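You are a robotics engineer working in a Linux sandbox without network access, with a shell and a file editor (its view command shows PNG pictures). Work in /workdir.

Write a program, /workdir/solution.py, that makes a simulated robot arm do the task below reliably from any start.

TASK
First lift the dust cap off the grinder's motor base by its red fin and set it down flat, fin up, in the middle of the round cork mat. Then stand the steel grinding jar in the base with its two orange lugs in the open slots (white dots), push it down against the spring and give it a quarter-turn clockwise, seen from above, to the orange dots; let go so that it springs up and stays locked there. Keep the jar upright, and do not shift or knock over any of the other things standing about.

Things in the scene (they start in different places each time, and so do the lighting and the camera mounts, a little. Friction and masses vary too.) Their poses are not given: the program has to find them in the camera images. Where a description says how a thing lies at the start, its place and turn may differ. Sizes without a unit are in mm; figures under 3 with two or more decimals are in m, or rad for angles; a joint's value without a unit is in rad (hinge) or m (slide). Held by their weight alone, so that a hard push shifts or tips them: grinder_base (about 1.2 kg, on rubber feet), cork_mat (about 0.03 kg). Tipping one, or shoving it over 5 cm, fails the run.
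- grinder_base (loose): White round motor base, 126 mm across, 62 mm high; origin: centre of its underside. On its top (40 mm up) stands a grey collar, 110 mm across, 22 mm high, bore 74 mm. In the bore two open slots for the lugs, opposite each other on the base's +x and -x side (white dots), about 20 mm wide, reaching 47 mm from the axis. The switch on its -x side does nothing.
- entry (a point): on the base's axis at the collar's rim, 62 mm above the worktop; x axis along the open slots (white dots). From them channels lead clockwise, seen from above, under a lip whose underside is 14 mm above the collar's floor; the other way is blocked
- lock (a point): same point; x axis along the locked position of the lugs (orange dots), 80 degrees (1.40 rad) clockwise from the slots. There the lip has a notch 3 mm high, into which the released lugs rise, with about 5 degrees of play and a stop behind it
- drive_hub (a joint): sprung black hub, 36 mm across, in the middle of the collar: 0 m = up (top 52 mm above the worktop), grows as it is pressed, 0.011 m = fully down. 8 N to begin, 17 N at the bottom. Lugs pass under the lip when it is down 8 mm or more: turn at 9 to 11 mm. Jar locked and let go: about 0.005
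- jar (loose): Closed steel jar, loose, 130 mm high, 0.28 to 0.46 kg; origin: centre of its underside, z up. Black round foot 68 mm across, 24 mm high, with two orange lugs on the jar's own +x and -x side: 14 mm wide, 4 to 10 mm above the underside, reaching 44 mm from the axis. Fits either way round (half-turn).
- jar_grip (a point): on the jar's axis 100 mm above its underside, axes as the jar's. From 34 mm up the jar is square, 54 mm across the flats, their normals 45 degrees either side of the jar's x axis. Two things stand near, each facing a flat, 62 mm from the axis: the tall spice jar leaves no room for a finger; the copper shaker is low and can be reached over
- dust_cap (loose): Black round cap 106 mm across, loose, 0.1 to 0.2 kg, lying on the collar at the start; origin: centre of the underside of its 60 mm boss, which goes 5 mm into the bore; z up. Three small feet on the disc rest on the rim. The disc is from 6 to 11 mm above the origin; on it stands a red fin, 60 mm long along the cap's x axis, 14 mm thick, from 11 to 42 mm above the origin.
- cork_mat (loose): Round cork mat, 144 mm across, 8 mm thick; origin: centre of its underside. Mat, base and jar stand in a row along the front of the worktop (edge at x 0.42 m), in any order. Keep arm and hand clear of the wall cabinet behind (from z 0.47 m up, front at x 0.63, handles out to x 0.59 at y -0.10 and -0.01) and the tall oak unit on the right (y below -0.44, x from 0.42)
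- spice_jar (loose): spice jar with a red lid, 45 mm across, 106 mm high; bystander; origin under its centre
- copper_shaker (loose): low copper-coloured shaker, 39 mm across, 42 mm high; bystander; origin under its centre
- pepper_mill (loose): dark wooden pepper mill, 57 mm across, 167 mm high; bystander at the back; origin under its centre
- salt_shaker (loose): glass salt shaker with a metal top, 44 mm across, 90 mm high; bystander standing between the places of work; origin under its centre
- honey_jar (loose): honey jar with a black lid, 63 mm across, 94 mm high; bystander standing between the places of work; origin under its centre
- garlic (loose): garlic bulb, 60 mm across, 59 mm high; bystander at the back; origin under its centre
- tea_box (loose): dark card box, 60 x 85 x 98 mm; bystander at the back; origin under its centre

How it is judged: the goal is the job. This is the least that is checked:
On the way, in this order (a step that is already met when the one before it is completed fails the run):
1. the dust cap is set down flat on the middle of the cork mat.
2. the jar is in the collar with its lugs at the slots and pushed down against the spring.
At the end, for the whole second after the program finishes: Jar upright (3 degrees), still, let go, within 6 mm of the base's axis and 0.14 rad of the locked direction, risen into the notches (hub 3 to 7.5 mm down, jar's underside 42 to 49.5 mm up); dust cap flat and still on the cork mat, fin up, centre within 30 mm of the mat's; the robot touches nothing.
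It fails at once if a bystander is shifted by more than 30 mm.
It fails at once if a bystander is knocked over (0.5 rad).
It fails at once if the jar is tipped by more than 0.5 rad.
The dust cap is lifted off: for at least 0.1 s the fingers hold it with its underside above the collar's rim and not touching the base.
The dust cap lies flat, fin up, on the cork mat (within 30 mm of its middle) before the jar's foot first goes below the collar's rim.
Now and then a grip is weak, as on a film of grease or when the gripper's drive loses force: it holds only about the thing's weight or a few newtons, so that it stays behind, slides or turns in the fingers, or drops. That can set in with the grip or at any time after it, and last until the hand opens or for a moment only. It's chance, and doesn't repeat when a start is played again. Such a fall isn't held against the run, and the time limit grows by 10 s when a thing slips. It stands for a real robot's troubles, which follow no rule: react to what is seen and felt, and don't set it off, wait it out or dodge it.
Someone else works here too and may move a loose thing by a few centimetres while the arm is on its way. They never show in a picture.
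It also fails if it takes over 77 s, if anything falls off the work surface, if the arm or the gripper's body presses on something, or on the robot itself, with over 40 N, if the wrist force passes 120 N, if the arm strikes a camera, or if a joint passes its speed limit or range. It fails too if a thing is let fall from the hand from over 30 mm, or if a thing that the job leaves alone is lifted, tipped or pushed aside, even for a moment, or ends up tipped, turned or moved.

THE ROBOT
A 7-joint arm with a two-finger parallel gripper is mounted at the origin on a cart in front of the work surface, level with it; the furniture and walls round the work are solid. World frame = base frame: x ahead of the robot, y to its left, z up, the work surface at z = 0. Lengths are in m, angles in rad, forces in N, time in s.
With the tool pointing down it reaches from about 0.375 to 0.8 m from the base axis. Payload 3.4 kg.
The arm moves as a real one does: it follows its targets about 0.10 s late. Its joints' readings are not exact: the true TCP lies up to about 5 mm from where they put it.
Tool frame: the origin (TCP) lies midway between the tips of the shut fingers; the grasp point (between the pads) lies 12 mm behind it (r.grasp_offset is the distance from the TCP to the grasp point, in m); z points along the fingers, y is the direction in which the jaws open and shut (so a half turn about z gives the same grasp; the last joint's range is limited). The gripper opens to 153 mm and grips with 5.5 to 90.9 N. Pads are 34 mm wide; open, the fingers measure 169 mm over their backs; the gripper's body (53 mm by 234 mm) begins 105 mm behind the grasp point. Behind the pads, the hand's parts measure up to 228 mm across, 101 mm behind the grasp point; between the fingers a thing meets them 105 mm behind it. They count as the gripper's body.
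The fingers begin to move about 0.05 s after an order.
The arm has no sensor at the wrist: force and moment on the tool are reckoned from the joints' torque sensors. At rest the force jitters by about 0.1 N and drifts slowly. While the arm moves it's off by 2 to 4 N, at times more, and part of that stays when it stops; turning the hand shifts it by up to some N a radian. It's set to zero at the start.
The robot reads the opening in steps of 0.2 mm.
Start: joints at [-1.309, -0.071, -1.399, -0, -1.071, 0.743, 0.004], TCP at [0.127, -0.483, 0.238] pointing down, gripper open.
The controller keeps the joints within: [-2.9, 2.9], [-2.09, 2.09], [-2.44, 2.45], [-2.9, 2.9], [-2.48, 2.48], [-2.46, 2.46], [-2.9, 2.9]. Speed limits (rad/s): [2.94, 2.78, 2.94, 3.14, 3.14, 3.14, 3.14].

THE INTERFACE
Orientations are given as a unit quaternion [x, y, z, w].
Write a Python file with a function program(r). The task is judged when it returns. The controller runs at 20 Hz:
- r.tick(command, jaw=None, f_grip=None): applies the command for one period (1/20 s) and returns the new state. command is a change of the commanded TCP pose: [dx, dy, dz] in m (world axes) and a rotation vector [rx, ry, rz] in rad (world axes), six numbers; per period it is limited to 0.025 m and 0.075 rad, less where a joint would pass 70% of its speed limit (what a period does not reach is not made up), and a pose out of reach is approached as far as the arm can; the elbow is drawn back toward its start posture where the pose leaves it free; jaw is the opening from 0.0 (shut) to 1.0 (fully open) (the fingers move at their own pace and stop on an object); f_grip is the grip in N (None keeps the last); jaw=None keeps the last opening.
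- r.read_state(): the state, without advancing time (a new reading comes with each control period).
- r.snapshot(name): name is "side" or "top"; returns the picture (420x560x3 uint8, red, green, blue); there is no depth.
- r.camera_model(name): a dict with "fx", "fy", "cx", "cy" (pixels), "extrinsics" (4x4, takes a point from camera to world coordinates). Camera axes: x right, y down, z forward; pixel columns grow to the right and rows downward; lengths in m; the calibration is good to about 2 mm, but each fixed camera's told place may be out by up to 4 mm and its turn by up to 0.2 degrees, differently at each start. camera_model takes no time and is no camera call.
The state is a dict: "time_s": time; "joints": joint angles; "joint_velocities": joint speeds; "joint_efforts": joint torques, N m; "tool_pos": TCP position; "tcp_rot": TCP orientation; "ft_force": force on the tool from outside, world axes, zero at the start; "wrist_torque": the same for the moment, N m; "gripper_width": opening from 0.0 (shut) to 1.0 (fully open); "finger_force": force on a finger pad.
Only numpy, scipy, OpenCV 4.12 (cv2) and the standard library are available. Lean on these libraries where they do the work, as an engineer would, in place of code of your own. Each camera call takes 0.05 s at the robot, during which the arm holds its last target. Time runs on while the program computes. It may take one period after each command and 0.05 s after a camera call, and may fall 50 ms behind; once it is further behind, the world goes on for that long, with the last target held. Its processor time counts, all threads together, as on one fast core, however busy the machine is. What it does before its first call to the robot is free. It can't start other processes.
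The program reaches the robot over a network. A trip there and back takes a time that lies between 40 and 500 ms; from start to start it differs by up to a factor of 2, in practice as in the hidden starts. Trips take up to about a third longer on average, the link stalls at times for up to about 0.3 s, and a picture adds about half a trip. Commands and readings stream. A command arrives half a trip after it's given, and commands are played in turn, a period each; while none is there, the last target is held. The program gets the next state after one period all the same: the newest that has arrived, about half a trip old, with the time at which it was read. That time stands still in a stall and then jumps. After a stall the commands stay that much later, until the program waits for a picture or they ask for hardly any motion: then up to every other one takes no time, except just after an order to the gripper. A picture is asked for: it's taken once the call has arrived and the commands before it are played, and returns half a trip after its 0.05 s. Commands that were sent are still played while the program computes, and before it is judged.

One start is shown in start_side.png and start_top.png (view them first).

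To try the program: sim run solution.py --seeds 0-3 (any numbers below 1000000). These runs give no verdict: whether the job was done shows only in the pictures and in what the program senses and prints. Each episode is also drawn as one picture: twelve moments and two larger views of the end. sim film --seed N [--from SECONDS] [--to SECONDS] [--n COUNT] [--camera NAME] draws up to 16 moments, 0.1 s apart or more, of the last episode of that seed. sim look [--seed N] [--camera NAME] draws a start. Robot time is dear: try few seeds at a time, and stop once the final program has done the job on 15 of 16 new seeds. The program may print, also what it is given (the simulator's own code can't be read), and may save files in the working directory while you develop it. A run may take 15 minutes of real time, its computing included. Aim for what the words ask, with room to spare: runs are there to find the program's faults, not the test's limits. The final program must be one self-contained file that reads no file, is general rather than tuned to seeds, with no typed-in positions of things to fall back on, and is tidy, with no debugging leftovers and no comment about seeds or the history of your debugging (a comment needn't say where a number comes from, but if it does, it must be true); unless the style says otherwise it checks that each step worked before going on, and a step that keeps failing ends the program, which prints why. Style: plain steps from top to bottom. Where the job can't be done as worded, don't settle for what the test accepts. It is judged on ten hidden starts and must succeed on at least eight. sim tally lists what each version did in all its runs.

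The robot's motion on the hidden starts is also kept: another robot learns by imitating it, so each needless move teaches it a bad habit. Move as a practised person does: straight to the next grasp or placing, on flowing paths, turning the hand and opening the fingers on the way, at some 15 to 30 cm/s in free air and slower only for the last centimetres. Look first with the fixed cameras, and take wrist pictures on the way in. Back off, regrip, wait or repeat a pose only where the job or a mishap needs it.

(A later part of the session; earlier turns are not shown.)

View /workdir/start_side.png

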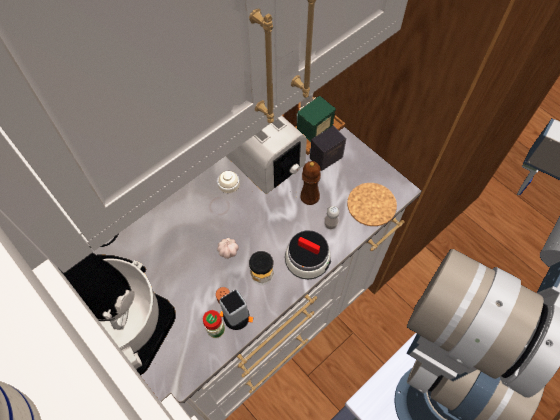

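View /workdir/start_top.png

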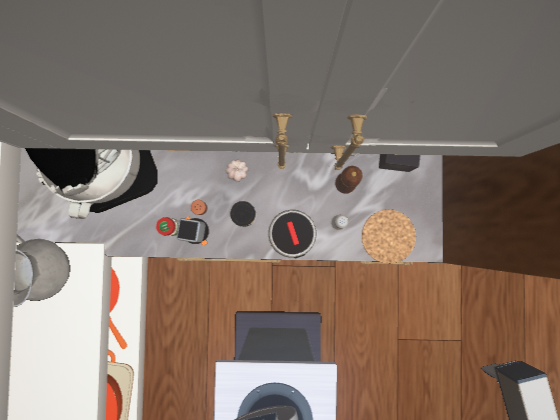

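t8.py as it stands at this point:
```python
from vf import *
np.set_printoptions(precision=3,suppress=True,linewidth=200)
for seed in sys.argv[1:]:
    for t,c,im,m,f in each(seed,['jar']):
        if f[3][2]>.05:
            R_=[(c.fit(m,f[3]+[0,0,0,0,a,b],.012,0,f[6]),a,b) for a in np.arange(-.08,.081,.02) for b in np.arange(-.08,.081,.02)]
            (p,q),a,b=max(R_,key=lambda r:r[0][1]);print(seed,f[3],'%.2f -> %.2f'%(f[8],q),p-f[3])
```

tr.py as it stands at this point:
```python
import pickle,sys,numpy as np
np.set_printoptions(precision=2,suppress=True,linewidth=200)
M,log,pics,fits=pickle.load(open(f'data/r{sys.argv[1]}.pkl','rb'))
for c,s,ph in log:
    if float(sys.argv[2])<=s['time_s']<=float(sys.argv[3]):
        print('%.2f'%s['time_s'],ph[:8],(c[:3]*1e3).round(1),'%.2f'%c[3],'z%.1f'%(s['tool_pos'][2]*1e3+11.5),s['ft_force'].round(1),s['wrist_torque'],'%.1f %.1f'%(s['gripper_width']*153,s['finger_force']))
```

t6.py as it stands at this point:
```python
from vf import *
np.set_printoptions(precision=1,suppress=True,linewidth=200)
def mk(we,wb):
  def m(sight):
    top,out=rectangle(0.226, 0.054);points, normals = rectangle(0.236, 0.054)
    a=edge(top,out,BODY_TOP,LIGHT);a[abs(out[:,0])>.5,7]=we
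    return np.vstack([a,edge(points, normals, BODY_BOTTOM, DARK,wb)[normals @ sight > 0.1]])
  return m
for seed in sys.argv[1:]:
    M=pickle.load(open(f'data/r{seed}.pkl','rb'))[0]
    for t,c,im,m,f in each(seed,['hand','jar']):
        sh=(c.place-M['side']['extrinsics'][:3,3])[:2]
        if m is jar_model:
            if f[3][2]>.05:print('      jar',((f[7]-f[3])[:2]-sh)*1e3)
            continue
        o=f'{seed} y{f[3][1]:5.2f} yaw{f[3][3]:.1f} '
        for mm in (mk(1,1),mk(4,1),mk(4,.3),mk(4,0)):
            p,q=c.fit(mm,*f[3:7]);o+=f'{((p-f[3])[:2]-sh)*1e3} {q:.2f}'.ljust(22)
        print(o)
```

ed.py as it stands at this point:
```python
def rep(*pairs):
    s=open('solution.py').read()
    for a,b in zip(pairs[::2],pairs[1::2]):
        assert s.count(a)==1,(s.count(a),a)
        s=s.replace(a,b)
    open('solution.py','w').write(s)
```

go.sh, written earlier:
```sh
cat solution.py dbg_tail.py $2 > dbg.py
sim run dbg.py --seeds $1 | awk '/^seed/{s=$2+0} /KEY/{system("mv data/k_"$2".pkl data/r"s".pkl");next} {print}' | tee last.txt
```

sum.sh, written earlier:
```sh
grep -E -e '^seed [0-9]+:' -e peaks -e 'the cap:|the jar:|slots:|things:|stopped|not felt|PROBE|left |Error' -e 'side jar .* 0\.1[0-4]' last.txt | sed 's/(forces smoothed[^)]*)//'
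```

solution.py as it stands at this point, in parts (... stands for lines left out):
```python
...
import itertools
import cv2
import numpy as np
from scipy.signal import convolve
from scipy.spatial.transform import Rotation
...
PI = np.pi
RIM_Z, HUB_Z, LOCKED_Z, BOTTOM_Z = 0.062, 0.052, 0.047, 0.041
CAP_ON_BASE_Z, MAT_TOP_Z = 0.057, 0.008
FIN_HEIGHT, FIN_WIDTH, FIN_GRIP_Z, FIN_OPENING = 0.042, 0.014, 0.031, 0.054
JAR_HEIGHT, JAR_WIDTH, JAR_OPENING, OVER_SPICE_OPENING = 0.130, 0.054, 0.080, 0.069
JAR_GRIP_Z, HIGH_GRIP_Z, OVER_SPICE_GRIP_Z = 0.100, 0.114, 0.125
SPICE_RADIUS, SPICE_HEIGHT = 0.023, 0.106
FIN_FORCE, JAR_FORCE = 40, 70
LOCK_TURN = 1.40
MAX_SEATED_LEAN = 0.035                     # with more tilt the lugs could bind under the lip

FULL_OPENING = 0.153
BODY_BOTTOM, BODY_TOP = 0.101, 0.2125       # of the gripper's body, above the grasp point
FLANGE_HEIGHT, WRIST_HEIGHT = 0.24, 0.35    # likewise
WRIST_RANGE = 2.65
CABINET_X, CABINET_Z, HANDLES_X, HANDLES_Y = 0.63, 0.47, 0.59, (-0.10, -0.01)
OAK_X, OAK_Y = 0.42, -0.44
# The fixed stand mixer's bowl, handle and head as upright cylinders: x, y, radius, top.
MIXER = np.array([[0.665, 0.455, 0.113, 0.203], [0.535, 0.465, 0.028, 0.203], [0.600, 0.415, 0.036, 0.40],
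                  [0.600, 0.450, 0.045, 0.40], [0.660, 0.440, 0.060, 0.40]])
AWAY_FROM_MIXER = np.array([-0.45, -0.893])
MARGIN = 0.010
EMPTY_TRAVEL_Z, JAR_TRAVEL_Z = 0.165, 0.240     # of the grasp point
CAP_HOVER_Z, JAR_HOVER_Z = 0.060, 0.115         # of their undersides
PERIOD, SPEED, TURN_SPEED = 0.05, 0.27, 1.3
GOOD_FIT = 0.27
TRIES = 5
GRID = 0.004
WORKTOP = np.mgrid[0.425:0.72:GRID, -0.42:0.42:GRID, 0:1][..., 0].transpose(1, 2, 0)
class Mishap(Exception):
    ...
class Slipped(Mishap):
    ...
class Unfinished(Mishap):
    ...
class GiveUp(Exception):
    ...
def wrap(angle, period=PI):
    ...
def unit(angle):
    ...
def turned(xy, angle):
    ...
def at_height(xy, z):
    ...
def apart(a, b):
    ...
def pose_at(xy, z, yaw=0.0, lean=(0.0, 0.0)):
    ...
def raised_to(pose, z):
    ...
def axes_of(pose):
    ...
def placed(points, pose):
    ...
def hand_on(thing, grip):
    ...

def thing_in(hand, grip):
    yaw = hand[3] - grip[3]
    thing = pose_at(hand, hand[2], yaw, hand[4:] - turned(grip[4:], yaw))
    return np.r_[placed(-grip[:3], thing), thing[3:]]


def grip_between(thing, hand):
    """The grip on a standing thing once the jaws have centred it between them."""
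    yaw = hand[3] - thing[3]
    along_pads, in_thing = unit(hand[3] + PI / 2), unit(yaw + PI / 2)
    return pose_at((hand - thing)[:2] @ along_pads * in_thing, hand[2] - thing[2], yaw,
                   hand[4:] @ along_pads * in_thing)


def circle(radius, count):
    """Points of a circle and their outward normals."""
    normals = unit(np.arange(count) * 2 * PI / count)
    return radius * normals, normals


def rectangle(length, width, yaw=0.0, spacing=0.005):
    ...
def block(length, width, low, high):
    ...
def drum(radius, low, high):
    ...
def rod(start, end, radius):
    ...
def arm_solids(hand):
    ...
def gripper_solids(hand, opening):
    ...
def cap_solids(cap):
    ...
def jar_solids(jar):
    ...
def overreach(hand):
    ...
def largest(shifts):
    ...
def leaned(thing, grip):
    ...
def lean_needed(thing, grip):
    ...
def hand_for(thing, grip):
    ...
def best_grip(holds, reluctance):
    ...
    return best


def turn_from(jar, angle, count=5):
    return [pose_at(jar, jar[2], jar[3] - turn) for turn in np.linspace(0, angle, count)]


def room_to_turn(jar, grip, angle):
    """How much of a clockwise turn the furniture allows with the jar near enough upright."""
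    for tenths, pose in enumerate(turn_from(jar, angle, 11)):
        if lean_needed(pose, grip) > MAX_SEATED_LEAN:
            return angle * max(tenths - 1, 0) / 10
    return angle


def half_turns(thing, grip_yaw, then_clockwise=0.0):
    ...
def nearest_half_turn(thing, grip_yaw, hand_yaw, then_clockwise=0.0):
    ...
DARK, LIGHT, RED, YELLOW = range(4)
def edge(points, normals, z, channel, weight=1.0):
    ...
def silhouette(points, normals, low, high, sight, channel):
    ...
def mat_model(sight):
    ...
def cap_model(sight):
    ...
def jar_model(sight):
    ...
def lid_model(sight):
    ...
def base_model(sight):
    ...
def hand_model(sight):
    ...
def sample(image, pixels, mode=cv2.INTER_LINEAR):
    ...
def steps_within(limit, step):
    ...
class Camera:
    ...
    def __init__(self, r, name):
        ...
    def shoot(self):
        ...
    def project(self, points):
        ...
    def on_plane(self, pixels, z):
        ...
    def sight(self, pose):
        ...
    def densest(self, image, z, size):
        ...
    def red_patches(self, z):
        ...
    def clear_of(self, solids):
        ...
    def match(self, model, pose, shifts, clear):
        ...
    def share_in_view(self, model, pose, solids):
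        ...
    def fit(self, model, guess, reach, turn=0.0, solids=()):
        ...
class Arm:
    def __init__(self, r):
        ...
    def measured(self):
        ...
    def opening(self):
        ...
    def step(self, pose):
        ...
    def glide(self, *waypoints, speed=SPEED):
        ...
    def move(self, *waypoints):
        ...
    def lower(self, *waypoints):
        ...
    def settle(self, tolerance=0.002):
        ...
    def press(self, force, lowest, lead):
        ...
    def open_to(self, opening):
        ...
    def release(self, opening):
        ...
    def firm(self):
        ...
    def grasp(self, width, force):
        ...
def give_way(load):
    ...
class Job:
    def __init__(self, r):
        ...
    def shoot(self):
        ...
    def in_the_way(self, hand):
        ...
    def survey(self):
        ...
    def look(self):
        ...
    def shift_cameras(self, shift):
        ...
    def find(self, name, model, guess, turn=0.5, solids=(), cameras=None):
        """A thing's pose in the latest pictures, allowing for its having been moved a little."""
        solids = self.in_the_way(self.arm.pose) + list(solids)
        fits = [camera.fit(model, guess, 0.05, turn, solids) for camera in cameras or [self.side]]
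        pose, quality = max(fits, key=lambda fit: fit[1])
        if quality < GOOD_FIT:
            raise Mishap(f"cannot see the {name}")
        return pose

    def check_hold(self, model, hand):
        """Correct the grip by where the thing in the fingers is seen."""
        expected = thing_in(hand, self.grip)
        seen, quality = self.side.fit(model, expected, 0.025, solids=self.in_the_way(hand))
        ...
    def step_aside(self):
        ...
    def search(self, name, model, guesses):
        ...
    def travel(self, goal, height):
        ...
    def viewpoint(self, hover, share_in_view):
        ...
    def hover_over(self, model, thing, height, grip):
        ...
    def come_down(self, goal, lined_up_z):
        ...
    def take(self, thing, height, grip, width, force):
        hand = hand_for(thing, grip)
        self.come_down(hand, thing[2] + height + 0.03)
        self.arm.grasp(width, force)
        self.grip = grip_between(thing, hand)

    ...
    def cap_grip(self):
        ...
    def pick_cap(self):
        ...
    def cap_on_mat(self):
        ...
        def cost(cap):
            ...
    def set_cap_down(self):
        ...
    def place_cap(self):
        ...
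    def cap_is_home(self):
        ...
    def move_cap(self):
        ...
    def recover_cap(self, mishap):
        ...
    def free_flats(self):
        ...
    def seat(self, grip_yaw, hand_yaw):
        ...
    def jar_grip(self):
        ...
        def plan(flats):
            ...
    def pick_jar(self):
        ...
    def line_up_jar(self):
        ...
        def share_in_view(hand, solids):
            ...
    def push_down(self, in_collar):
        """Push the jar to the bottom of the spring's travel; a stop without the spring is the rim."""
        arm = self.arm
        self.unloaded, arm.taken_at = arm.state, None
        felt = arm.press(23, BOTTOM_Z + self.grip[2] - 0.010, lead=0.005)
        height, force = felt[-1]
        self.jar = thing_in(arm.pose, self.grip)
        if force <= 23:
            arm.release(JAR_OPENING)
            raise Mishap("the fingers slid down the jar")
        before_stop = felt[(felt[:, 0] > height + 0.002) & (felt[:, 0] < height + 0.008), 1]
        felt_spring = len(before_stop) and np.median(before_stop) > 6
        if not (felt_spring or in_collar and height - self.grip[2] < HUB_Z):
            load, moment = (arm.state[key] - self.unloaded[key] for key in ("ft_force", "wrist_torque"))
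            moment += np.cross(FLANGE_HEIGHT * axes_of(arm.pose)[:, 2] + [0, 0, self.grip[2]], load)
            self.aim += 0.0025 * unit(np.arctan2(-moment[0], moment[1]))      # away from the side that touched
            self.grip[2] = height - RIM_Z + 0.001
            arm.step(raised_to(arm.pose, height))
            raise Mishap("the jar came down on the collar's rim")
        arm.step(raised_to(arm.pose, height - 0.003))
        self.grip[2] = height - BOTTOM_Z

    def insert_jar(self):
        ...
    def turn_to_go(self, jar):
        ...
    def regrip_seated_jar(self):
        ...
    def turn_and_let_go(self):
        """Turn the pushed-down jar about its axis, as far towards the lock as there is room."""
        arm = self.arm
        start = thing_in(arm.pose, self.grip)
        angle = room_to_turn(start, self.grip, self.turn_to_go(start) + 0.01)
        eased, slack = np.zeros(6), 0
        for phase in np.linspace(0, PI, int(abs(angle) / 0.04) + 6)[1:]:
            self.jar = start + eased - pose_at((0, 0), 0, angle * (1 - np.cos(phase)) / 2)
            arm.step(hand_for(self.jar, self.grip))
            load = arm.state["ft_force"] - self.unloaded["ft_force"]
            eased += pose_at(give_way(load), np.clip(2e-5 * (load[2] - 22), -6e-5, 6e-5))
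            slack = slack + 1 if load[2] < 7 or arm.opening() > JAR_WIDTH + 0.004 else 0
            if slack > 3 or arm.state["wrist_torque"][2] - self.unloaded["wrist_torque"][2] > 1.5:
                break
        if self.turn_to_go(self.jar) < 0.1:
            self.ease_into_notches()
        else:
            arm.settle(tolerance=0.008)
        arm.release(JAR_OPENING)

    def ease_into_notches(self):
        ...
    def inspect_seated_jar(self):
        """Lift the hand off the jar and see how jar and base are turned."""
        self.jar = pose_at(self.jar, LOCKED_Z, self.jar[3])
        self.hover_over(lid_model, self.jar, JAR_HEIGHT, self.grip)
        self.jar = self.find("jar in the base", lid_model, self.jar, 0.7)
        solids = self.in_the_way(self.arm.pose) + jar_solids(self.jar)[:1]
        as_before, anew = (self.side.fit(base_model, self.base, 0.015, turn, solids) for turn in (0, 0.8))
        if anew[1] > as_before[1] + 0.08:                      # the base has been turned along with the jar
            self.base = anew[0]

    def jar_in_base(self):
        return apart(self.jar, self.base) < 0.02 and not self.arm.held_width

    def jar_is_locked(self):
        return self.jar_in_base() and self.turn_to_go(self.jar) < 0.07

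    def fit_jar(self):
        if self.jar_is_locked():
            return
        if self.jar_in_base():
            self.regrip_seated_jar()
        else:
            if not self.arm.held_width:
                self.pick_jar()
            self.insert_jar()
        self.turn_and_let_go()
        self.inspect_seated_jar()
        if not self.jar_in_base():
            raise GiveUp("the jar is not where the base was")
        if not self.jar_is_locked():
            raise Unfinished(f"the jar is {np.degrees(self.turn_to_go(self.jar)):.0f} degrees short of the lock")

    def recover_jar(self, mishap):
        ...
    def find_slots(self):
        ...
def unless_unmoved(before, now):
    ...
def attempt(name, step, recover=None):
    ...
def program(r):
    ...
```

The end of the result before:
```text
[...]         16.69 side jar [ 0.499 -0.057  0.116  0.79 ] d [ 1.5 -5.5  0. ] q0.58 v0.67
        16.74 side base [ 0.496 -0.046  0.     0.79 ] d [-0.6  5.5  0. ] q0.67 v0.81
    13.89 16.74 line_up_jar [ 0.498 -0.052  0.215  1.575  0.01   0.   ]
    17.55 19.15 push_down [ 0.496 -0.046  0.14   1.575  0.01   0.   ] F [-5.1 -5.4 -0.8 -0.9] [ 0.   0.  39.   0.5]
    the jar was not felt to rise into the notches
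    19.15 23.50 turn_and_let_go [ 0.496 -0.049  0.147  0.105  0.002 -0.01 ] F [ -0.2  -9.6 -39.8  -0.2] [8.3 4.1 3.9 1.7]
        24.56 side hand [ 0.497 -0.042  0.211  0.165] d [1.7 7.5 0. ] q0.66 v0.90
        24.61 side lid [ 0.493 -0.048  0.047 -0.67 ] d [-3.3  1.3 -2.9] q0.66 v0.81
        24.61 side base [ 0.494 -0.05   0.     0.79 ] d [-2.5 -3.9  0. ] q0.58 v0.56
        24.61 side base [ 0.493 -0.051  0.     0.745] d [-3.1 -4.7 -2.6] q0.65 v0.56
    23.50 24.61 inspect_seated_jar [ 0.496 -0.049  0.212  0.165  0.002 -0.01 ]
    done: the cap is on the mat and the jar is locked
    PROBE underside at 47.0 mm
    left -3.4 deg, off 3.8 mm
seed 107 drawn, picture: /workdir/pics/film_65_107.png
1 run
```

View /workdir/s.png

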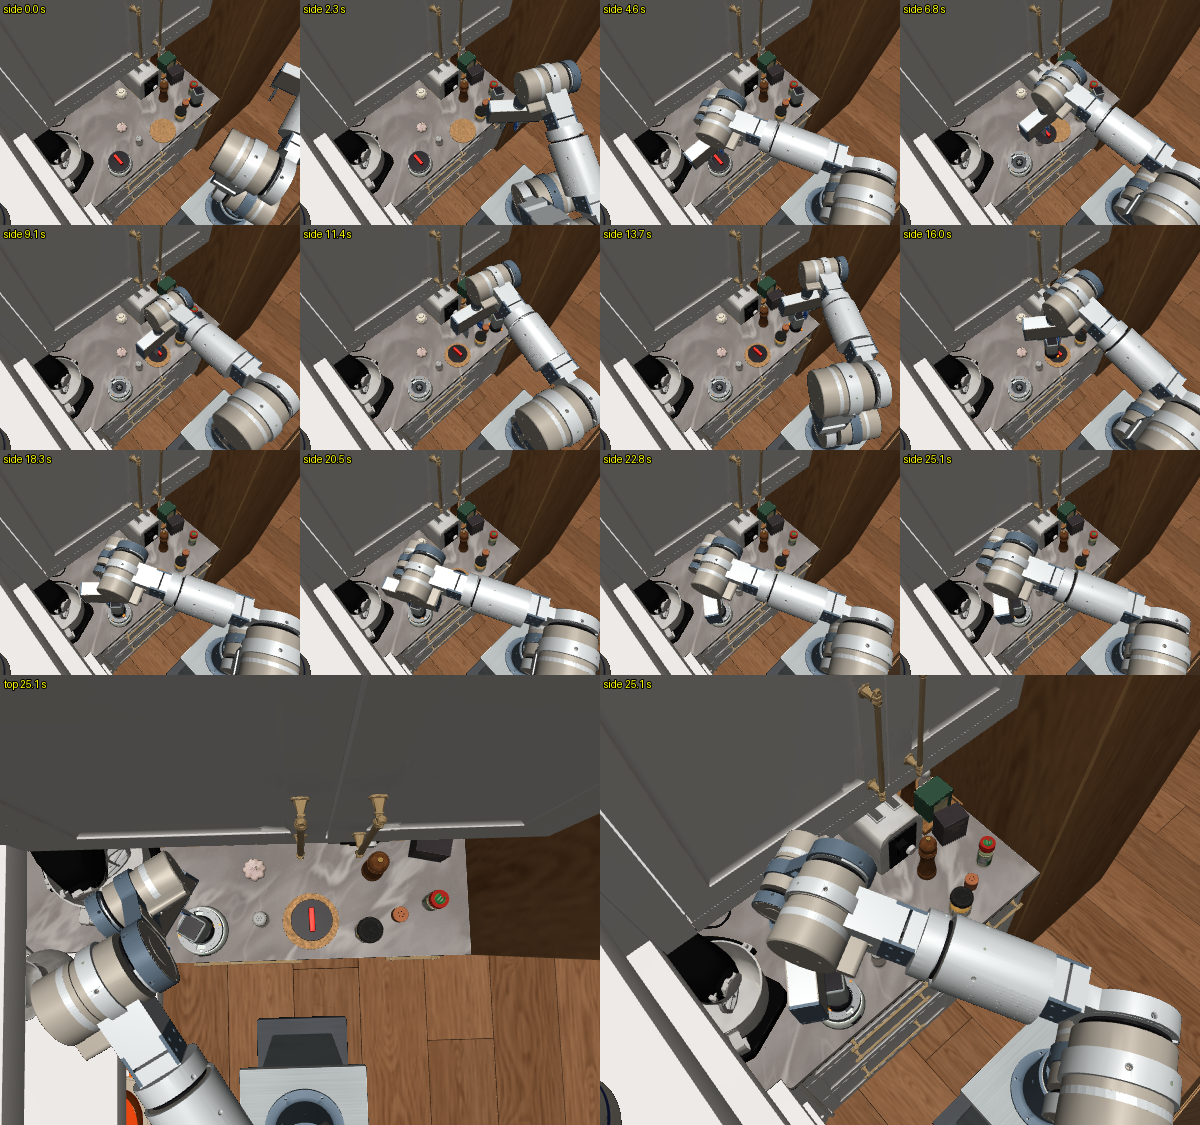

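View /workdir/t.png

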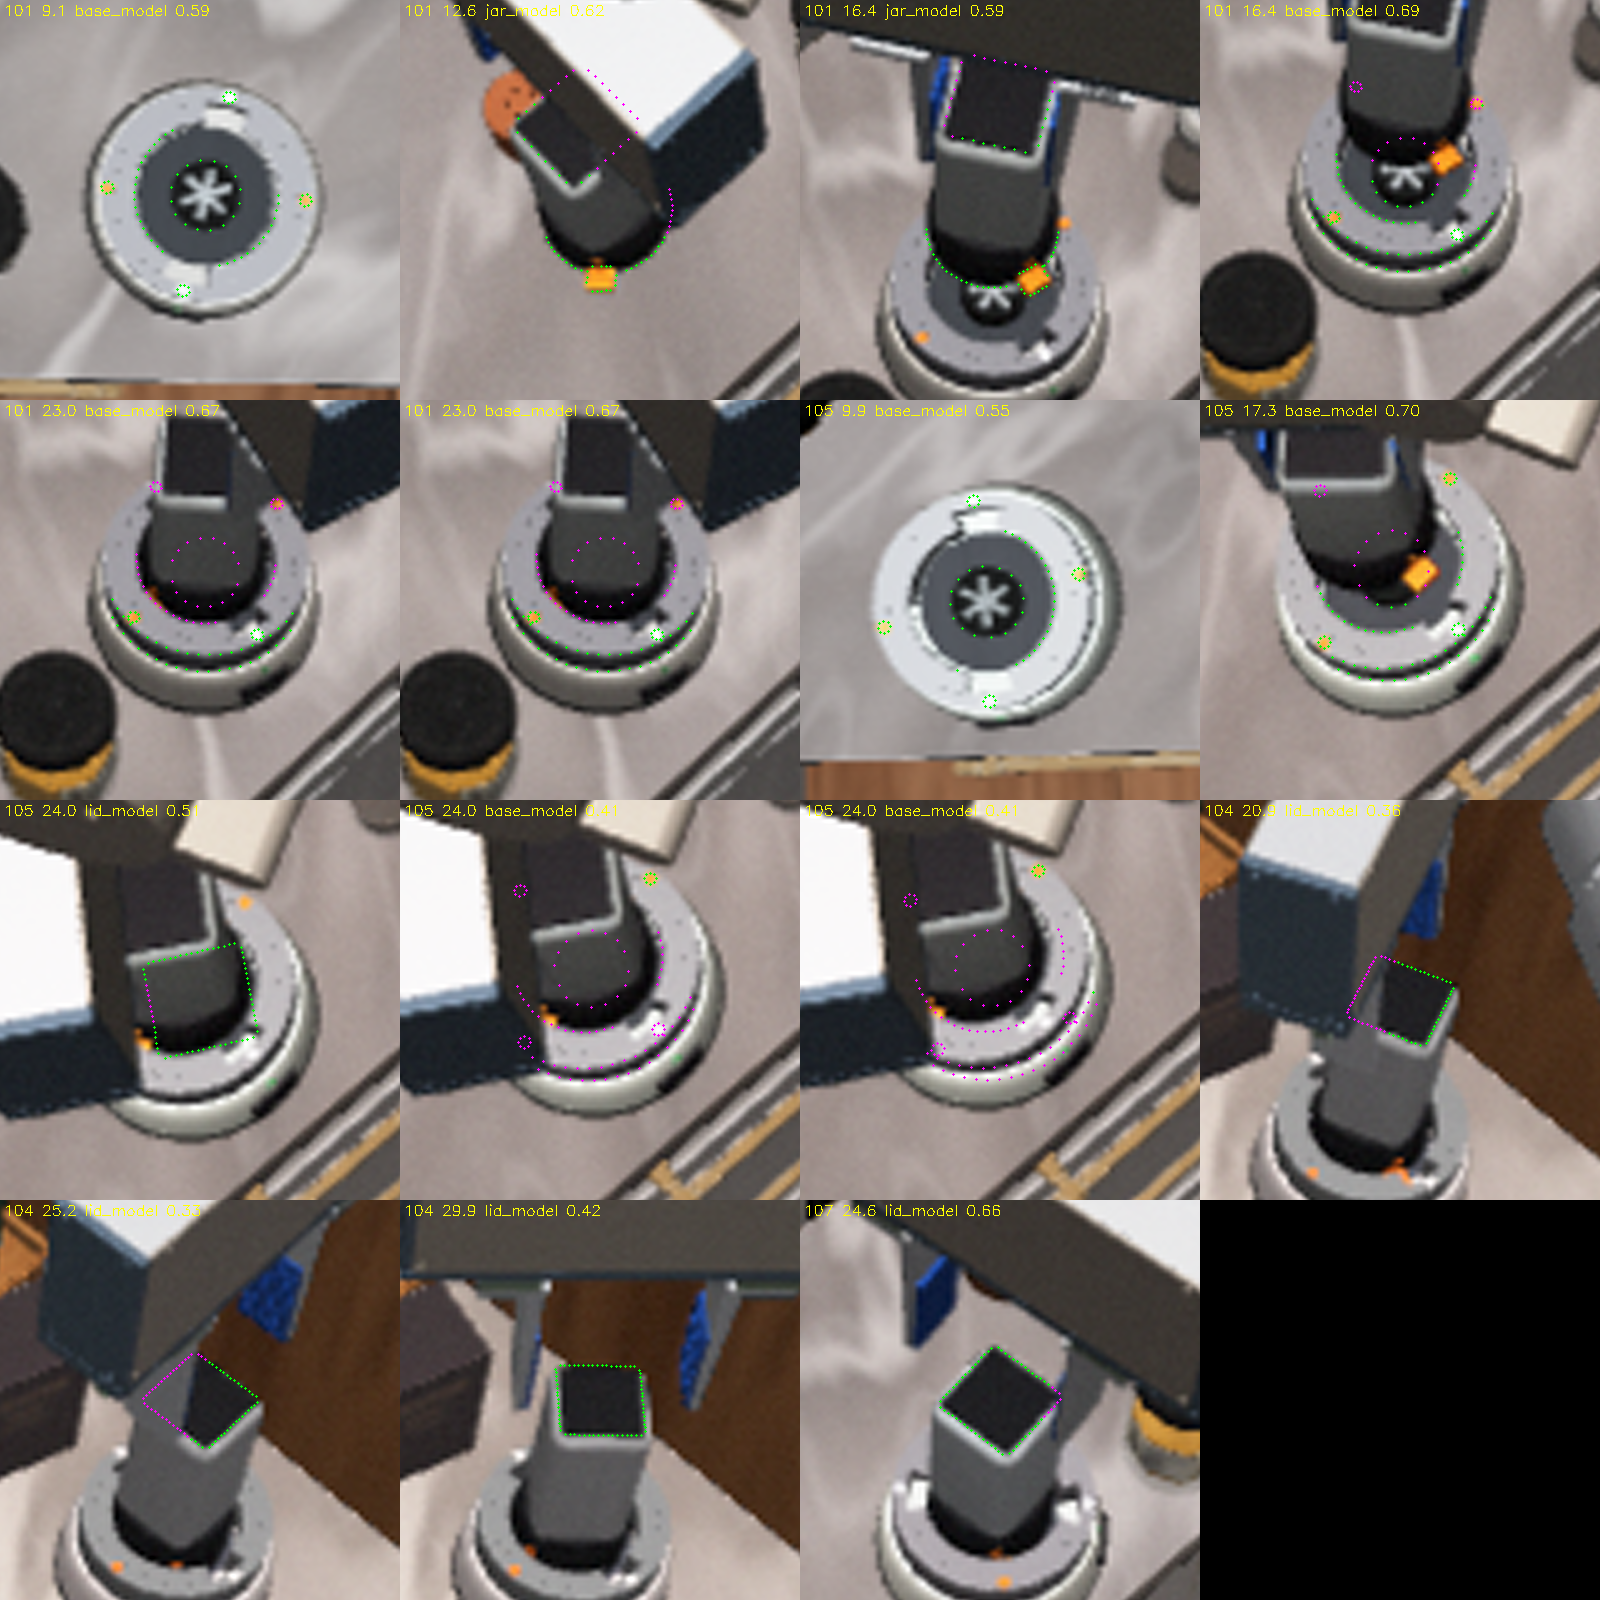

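```bash
cd /workdir; python3 t8.py 107 104 22 18; python3 tr.py 107 13.7 23.6 | awk 'NR<7||NR%7==0'; python3 t6.py 107 | cut -c1-17,84-
```

```text
107 [ 0.497 -0.052  0.116  0.79   0.     0.   ] 0.58 -> 0.60 [ 0.002 -0.006  0.     0.     0.     0.04 ]
104 [ 0.538 -0.323  0.116  3.007  0.     0.009] 0.51 -> 0.52 [-0.003  0.001  0.     0.     0.     0.08 ]
22 [0.495 0.217 0.116 0.545 0.    0.   ] 0.51 -> 0.51 [0.001 0.004 0.    0.    0.    0.   ]
18 [ 0.508 -0.3    0.116  0.125  0.     0.   ] 0.58 -> 0.58 [-0.001  0.004  0.     0.     0.     0.   ]
13.70 pick_jar [555.6 259.9  99.8] 0.48 z99.8 [3.8 1.2 0.8] [-0.26  0.28  0.71] 80.1 0.0
13.75 pick_jar [555.6 259.9  99.8] 0.48 z100.0 [3.6 1.2 1.8] [-0.36 -0.02  0.67] 77.5 0.0
13.80 pick_jar [555.6 259.9  99.8] 0.48 z100.3 [4.4 2.  1.6] [-0.44  0.13  0.98] 69.4 0.0
13.85 pick_jar [555.6 259.9  99.8] 0.48 z100.6 [5.7 2.6 3.3] [-0.16 -0.32  0.82] 59.5 0.9
13.89 pick_jar [555.6 259.9  99.8] 0.48 z100.9 [4.  0.6 0.1] [-0.25  1.14  0.84] 55.2 68.8
13.95 line_up_ [555.6 259.9  99.8] 0.48 z101.0 [ 5.3  1.1 -3.5] [-0.12  0.74  0.82] 55.0 68.6
14.00 line_up_ [555.6 259.9  99.9] 0.48 z101.0 [ 5.3  1.2 -3.7] [-0.13  0.78  0.85] 55.0 68.6
14.34 line_up_ [555.6 259.9 146.9] 0.48 z117.4 [ 3.   1.  -6.1] [-0.25  0.55  0.67] 55.0 68.6
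14.69 line_up_ [553.5 248.6 229.3] 0.52 z210.1 [ 3.4  2.4 -4.2] [-0.01  0.76  0.74] 55.0 68.6
15.05 line_up_ [534.8 168.1 240. ] 0.80 z243.0 [ 4.3  3.1 -4.6] [-0.45  0.33  0.86] 55.0 68.6
15.38 line_up_ [521.2  77.  240. ] 1.12 z244.1 [ 4.6  2.8 -3.4] [-0.29  0.46  0.59] 55.0 68.6
15.74 line_up_ [505.  -13.6 234.3] 1.44 z243.2 [ 4.2  5.7 -3.8] [-0.59  0.52  0.93] 55.0 68.6
16.10 line_up_ [498.  -51.7 214.9] 1.58 z221.1 [ 3.9  4.6 -4.3] [-0.56  0.3   0.53] 55.0 68.6
16.44 line_up_ [498.  -51.8 214.8] 1.58 z217.2 [ 2.1  4.7 -2.7] [-0.16 -0.09  0.63] 55.0 68.6
17.00 line_up_ [497.6 -50.7 209. ] 1.58 z214.7 [ 3.4  5.7 -2.7] [-0.35  0.16  0.6 ] 55.0 68.6
17.35 line_up_ [496.  -46.2 169.4] 1.58 z178.8 [ 4.1  5.5 -4.8] [-0.38  0.33  0.39] 55.0 68.6
17.70 push_dow [496.  -46.2 164.6] 1.58 z167.8 [ 2.3  5.8 -2.9] [-0.35  0.03  0.84] 55.0 68.6
18.03 push_dow [496.  -46.2 159. ] 1.58 z162.4 [ 1.9  3.8 -4.6] [-0.43  0.34  0.45] 55.0 68.6
18.40 push_dow [496.  -46.2 152.3] 1.58 z155.1 [ 4.1  4.9 -3.2] [-0.29  0.21  0.3 ] 55.0 68.6
18.75 push_dow [496.  -46.2 145. ] 1.58 z149.0 [2.3 2.9 8.8] [ 0.19  0.48 -0.06] 55.0 68.7
19.10 push_dow [496.  -46.2 137.3] 1.58 z142.5 [ 1.   0.4 35. ] [-0.81  1.34  0.2 ] 55.0 69.1
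19.45 turn_and [496.  -46.3 139.8] 1.52 z142.2 [ 2.   3.8 19.4] [-0.35  1.48  0.21] 54.6 69.0
19.79 turn_and [496.  -46.2 140. ] 1.28 z142.2 [ 0.9  3.1 19.1] [0.08 0.76 0.37] 54.8 69.0
20.15 turn_and [496.1 -46.  140. ] 0.93 z142.2 [ 3.8  4.3 15.9] [0.01 0.84 0.55] 54.8 69.0
20.49 turn_and [496.2 -45.9 139.8] 0.55 z142.1 [ 2.1 -1.2 14.9] [-1.28  0.36  0.82] 54.8 69.1
20.85 turn_and [496.3 -46.9 139.5] 0.27 z142.0 [ 1.9 -6.8 15.9] [-2.59  0.61  0.92] 54.8 69.2
21.20 turn_and [496.3 -48.9 139.3] 0.17 z141.9 [ 1.2 -7.1 19.6] [-2.77  0.4   0.91] 54.8 69.2
21.55 turn_and [496.3 -48.9 146.5] 0.17 z142.0 [ 1.  -1.6 12.4] [-2.28 -0.    1.39] 54.8 69.0
21.90 turn_and [496.3 -48.9 146.5] 0.17 z146.9 [ 3.7 -0.7 -1. ] [-1.4  -0.51  1.02] 54.6 68.7
22.25 turn_and [496.3 -48.9 146.5] 0.14 z146.9 [ 6.8  0.8 -3. ] [-1.1  -1.57  1.23] 54.6 68.5
22.60 turn_and [496.3 -48.9 146.5] 0.14 z147.1 [ 7.5  1.3 -5.6] [-0.67 -1.6   1.16] 54.6 68.5
22.95 turn_and [496.3 -48.9 146.5] 0.11 z147.1 [ 7.7  2.7 -5.5] [-0.65 -1.09  1.65] 54.6 68.6
23.30 turn_and [496.3 -48.9 146.5] 0.11 z147.1 [ 7.3  3.3 -5.4] [-0.5  -1.07  1.66] 54.6 68.6
107 y-0.06 yaw1.7 [ 1.2 -3.1] 0.65      
107 y-0.30 yaw2.0 [ 1.  -3.4] 0.64      
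107 y 0.26 yaw0.5 [-0.2  0.2] 0.62      
107 y-0.05 yaw1.6 [ 1.2 -2.6] 0.68      
      jar [ 2.7 -
107 y-0.05 yaw0.2 [ 3.  -0.7] 0.66
```

```bash
cd /workdir; python3 - <<'E'
from ed import rep
s=open('solution.py').read()
def between(a,b): return s[s.index(a):s.index(b)]
rep(between("def grip_between(","def circle("),'''def grip_between(thing, hand, cocked=0.0):
    """The grip on a standing thing once the jaws have centred it and squared it to within `cocked`."""
    yaw = hand[3] - thing[3]
    _, offset = turned((hand - thing)[:2], -hand[3])
    roll, pitch = turned(hand[4:], -hand[3])
    return pose_at(turned([0, offset], yaw), hand[2] - thing[2], yaw,
                   turned([np.clip(roll, -cocked, cocked), pitch], yaw))


''',
"        self.grip = grip_between(thing, hand)\n","        self.grip = grip_between(thing, hand, cocked=max(self.arm.opening() - width, 0) / PAD_LENGTH)\n",
"FULL_OPENING = 0.153","FULL_OPENING, PAD_LENGTH = 0.153, 0.027",
"MAX_SEATED_LEAN = 0.035                     # with more tilt the lugs could bind under the lip",
"PLANNED_LEAN, MAX_LEAN = 0.030, 0.042       # of the jar in the collar: with more, the lugs could bind",
"def room_to_turn(jar, grip, angle):","def room_to_turn(jar, grip, angle, lean=PLANNED_LEAN):",
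"> MAX_SEATED_LEAN:","> lean:",
"self.turn_to_go(start) + 0.01)","self.turn_to_go(start) + 0.01, MAX_LEAN)",
"""        felt_spring = len(before_stop) and np.median(before_stop) > 6
        if not (felt_spring or in_collar and height - self.grip[2] < HUB_Z):
""","""        deep = height - self.grip[2] < HUB_Z
        seated = deep if in_collar or len(set(before_stop)) < 3 else np.median(before_stop) > (3 if deep else 7)
        if not seated:
""",
between('        self.jar = self.find("jar in the base"',"    def jar_in_base("),'''        solids = self.in_the_way(self.arm.pose)
        lid, quality = self.side.fit(lid_model, self.jar, 0.012, 0.7, solids)
        if quality < GOOD_FIT:
            raise Mishap("cannot see the jar in the base")
        self.jar = pose_at(self.base, LOCKED_Z, lid[3])
        solids.append(jar_solids(self.jar)[0])
        as_before, anew = (self.side.fit(base_model, self.base, 0.008, turn, solids) for turn in (0, 0.8))
        if anew[1] > as_before[1] + 0.08:                      # the base has been turned along with the jar
            self.base[3] = anew[0][3]

''',
"""        if not self.jar_in_base():
            raise GiveUp("the jar is not where the base was")
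""","")
E
for s in 104 105 107; do bash go.sh $s-$s >/dev/null; bash sum.sh; grep turn_and last.txt; done
```

```text
seed 104: ran (31.95 s, 0.75 s of it while the program computed)
  peaks : {'wrist_N': 38.13, 'joint_speed': 0.52}
        16.41 side jar [ 0.536 -0.321  0.116  3.007] d [-2.7  1.7  0. ] q0.50 v0.60
    fitting the jar: the jar is 48 degrees short of the lock
    PROBE underside at 47.3 mm
    left -2.6 deg, off 0.0 mm
    18.83 20.23 turn_and_let_go [ 0.54  -0.316  0.139  1.657  0.091  0.048] F [ -0.4  -8.8 -39.6  -0.1] [9.3 0.1 0.  0.3]
    24.15 26.05 turn_and_let_go [ 0.539 -0.32   0.149 -0.76   0.069  0.073] F [ -0.2  -3.9 -34.6   0. ] [7.6 2.4 2.1 0.7]
seed 105: ran (28.55 s, 0.61 s of it while the program computed)
  peaks : {'wrist_N': 49.78, 'joint_speed': 0.34}; upsets: ['cork_mat was moved 29 mm at 6.8 s']
        17.31 side jar [0.502 0.245 0.116 0.065] d [1.4 2.3 0. ] q0.58 v0.67
    PROBE underside at 47.1 mm
    left -0.6 deg, off 0.0 mm
    19.93 22.67 turn_and_let_go [ 0.497  0.241  0.146 -0.56   0.027  0.042] F [ -1.7  -0.4 -43.   -0.8] [ 9.7  4.7 10.5  0.8]
seed 107: ran (27.42 s, 0.63 s of it while the program computed)
  peaks : {'wrist_N': 39.74, 'joint_speed': 0.45}
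        17.10 side jar [ 0.497 -0.053  0.116  0.79 ] d [ 0.2 -2.   0. ] q0.58 v0.65
    PROBE underside at 47.1 mm
    left -0.6 deg, off 0.0 mm
    19.57 22.38 turn_and_let_go [ 0.495 -0.051  0.146  0.165 -0.036 -0.015] F [ -0.1  -9.3 -36.2  -0.7] [7.5 1.5 0.  1. ]
```

```bash
cd /workdir; for r in 200-207 208-215; do sim run solution.py --seeds $r | sed 's/(forces smoothed[^)]*)//' | grep -v -e drawn -e printed; done; sim tally | tail -4
python3 - <<'E'
import cv2,glob,numpy as np
T=[]
for s in range(200,216):
    im=cv2.imread(glob.glob(f'pics/film_*_{s}.png')[0])[790:1070,760:1080];im=cv2.resize(im,None,fx=1.5,fy=1.5,interpolation=cv2.INTER_CUBIC);cv2.putText(im,str(s),(5,20),0,.7,(0,255,255),2);T.append(im)
cv2.imwrite('t.png',np.vstack([np.hstack(T[k:k+4]) for k in range(0,16,4)]))
E
```

View /workdir/t.png

```text
seed 200: ran (23.68 s, 0.42 s of it while the program computed)
  peaks : {'wrist_N': 47.03, 'joint_speed': 0.44}
    done: the cap is on the mat and the jar is locked
seed 201: ran (31.02 s, 0.78 s of it while the program computed)
  peaks : {'wrist_N': 41.7, 'joint_speed': 0.41}
    fitting the jar: the jar is 78 degrees short of the lock
    done: the cap is on the mat and the jar is locked
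seed 202: ran (22.67 s, 0.53 s of it while the program computed)
  peaks : {'wrist_N': 45.95, 'joint_speed': 0.36}
    done: the cap is on the mat and the jar is locked
seed 203: ran (29.32 s, 0.62 s of it while the program computed)
  peaks : {'wrist_N': 41.79, 'joint_speed': 0.36}; upsets: ['cork_mat was moved 23 mm at 10.8 s']
    moving the cap: the grip slackened
    done: the cap is on the mat and the jar is locked
seed 204: ran (25.82 s, 0.72 s of it while the program computed)
  peaks : {'wrist_N': 44.38, 'joint_speed': 0.36}
    done: the cap is on the mat and the jar is locked
seed 205: ran (25.7 s, 0.53 s of it while the program computed)
  peaks : {'wrist_N': 43.54, 'joint_speed': 0.38}; upsets: ['cork_mat was moved 21 mm at 7.8 s']
    done: the cap is on the mat and the jar is locked
seed 206: ran (27.45 s, 0.6 s of it while the program computed)
  peaks : {'wrist_N': 42.46, 'joint_speed': 0.42}; upsets: ['cork_mat was moved 22 mm at 7.3 s']
    fitting the jar: cannot see the jar in the base
    fitting the jar: cannot see the jar in the base
    fitting the jar: cannot see the jar in the base
    fitting the jar: cannot see the jar in the base
    fitting the jar: cannot see the jar in the base
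    stopped: fitting the jar failed 5 times
seed 207: ran (23.93 s, 0.35 s of it while the program computed)
  peaks : {'wrist_N': 43.36, 'joint_speed': 0.56}; upsets: ['cork_mat was moved 16 mm at 1.9 s']
    done: the cap is on the mat and the jar is locked
8 run
seed 208: ran (26.57 s, 0.51 s of it while the program computed)
  peaks : {'wrist_N': 44.94, 'joint_speed': 0.35}
    fitting the jar: the jar came down on the collar's rim
    done: the cap is on the mat and the jar is locked
seed 209: ran (24.36 s, 0.56 s of it while the program computed)
  peaks : {'wrist_N': 48.1, 'joint_speed': 0.35}
    done: the cap is on the mat and the jar is locked
seed 210: ran (25.92 s, 0.5 s of it while the program computed)
  peaks : {'wrist_N': 35.31, 'joint_speed': 0.4}; upsets: ['cork_mat was moved 23 mm at 2.9 s']
    done: the cap is on the mat and the jar is locked
seed 211: ran (27.11 s, 0.69 s of it while the program computed)
  peaks : {'wrist_N': 32.64, 'joint_speed': 0.4}; upsets: ['cork_mat was moved 22 mm at 7.5 s']
    done: the cap is on the mat and the jar is locked
seed 212: ran (23.6 s, 0.43 s of it while the program computed)
  peaks : {'wrist_N': 41.52, 'joint_speed': 0.53}
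    done: the cap is on the mat and the jar is locked
seed 213: ran (24.44 s, 0.44 s of it while the program computed)
  peaks : {'wrist_N': 47.83, 'joint_speed': 0.35}
    done: the cap is on the mat and the jar is locked
seed 214: ran (25.78 s, 0.5 s of it while the program computed)
  peaks : {'wrist_N': 44.43, 'joint_speed': 0.48}; upsets: ['cork_mat was moved 24 mm at 2.4 s']
    done: the cap is on the mat and the jar is locked
seed 215: ran (23.89 s, 0.48 s of it while the program computed)
  peaks : {'wrist_N': 38.97, 'joint_speed': 0.35}; upsets: ['cork_mat was moved 25 mm at 6.1 s']
    done: the cap is on the mat and the jar is locked
8 run
version 16, solution.py: 8 runs, on seeds 100-107; peak wrist force 48 N, highest fall 0 mm, largest shift of a thing to be left alone 0 mm
version 17, dbg.py: 4 runs, on seeds 101,104-105,107; peak wrist force 50 N, highest fall 0 mm, largest shift of a thing to be left alone 0 mm
version 18, dbg.py: 3 runs, on seeds 104-105,107; peak wrist force 50 N, highest fall 0 mm, largest shift of a thing to be left alone 0 mm
version 19, solution.py as it stands: 16 runs, on seeds 200-215; peak wrist force 48 N, highest fall 4 mm, largest shift of a thing to be left alone 0 mm
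```

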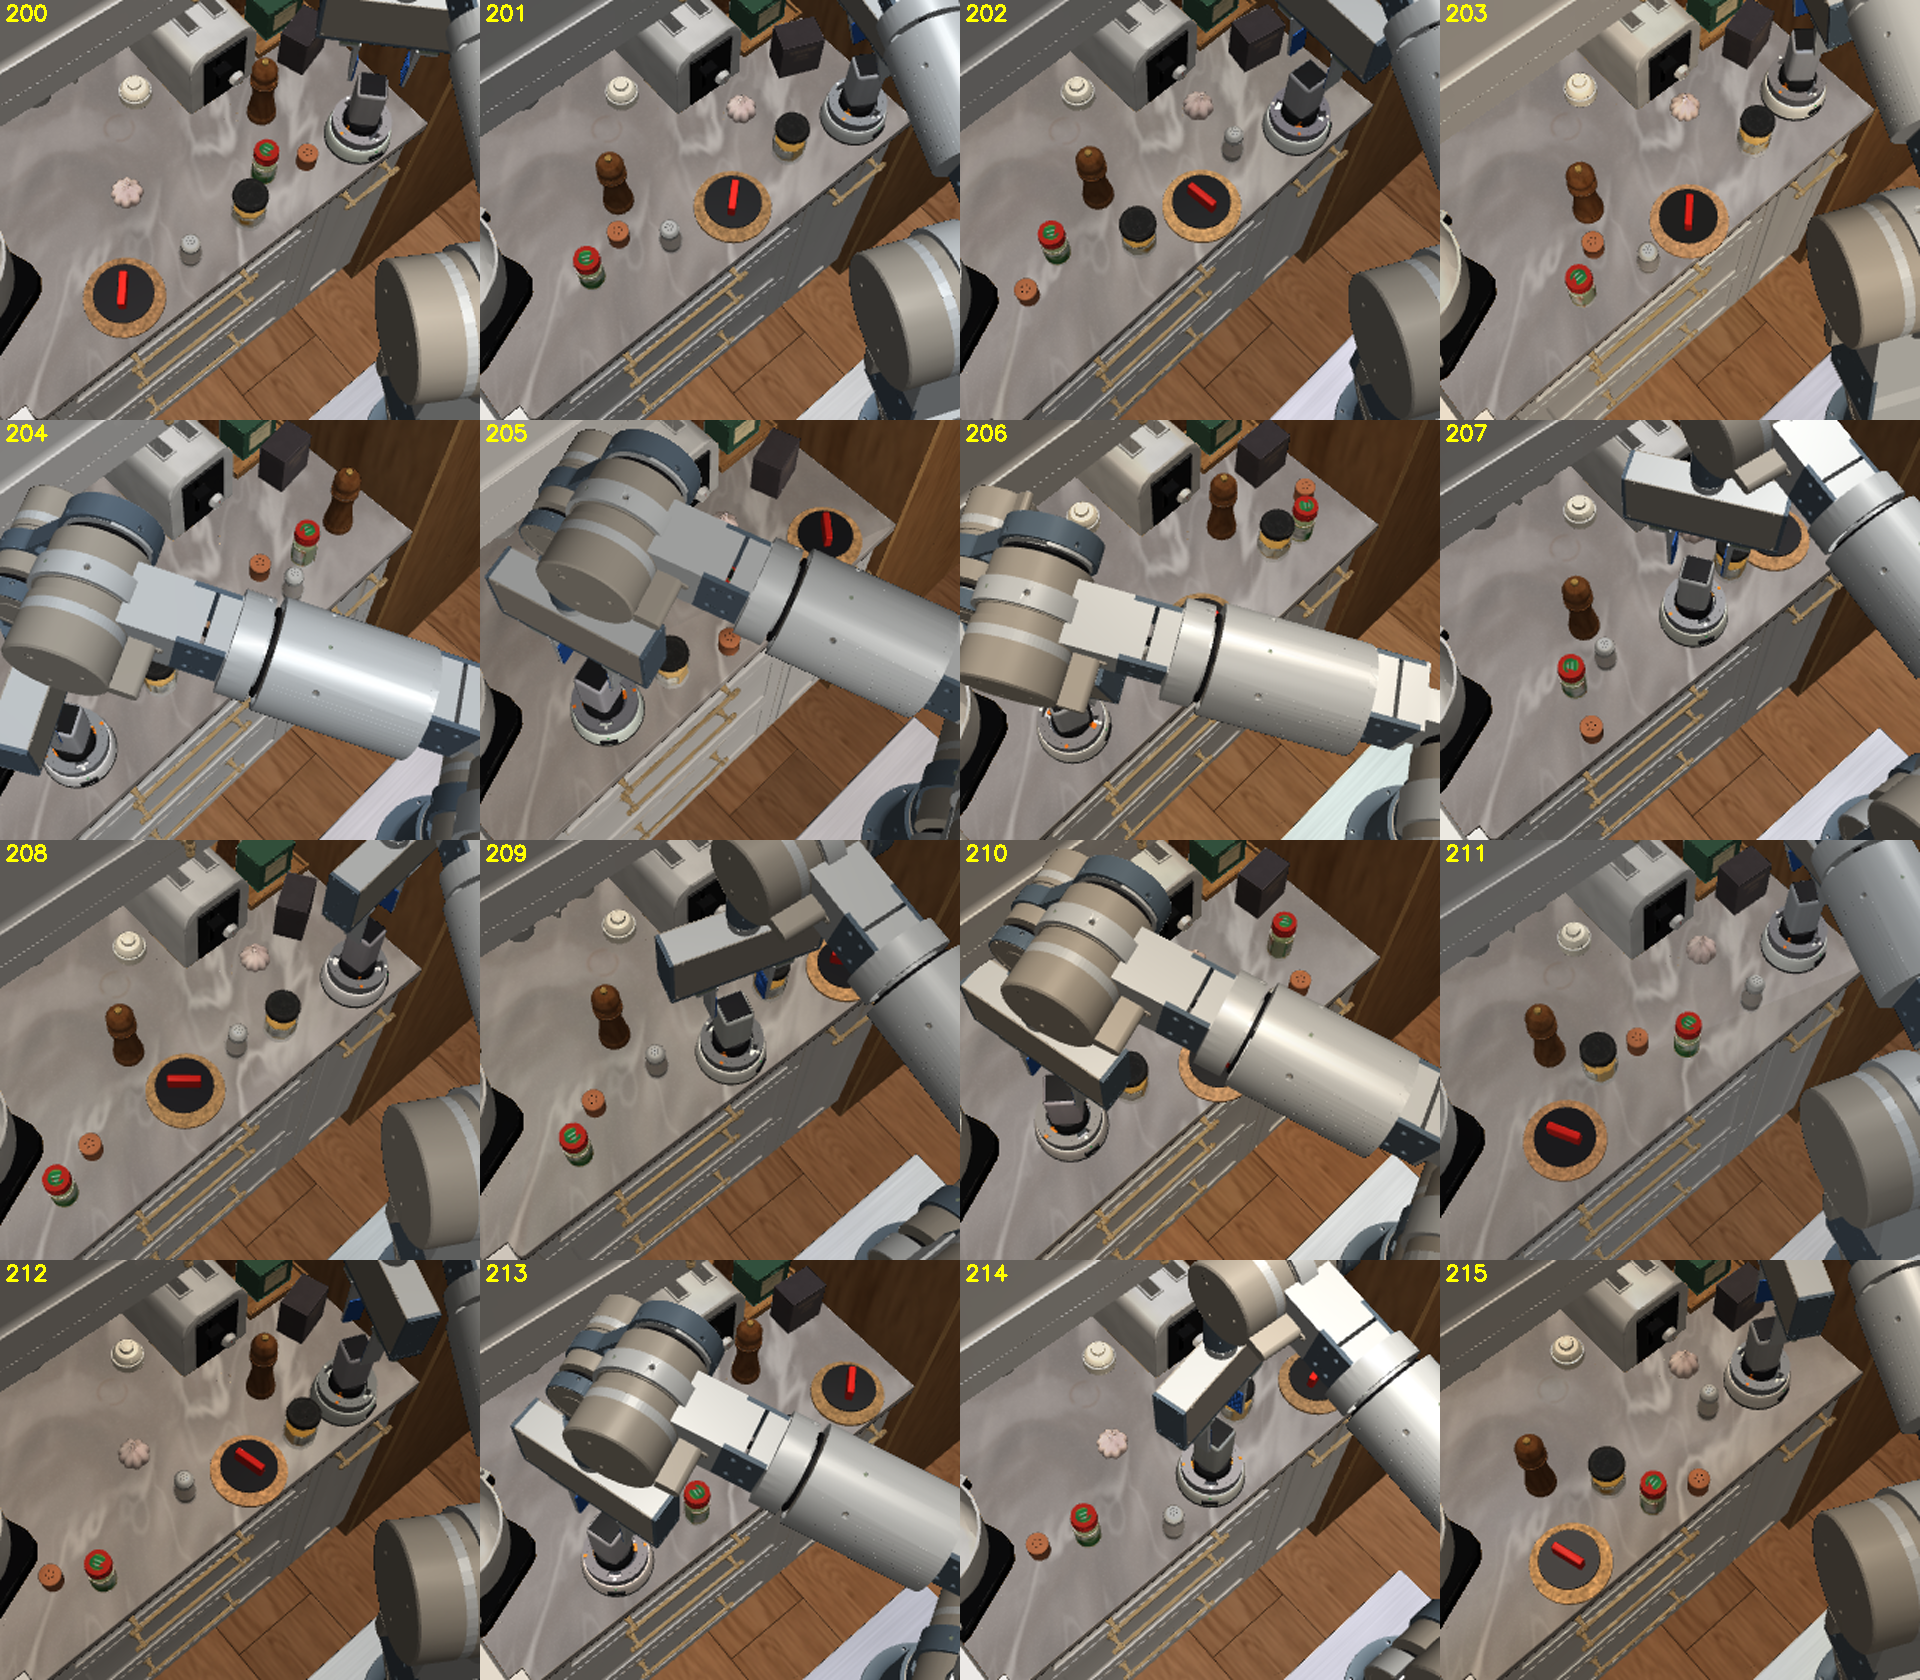

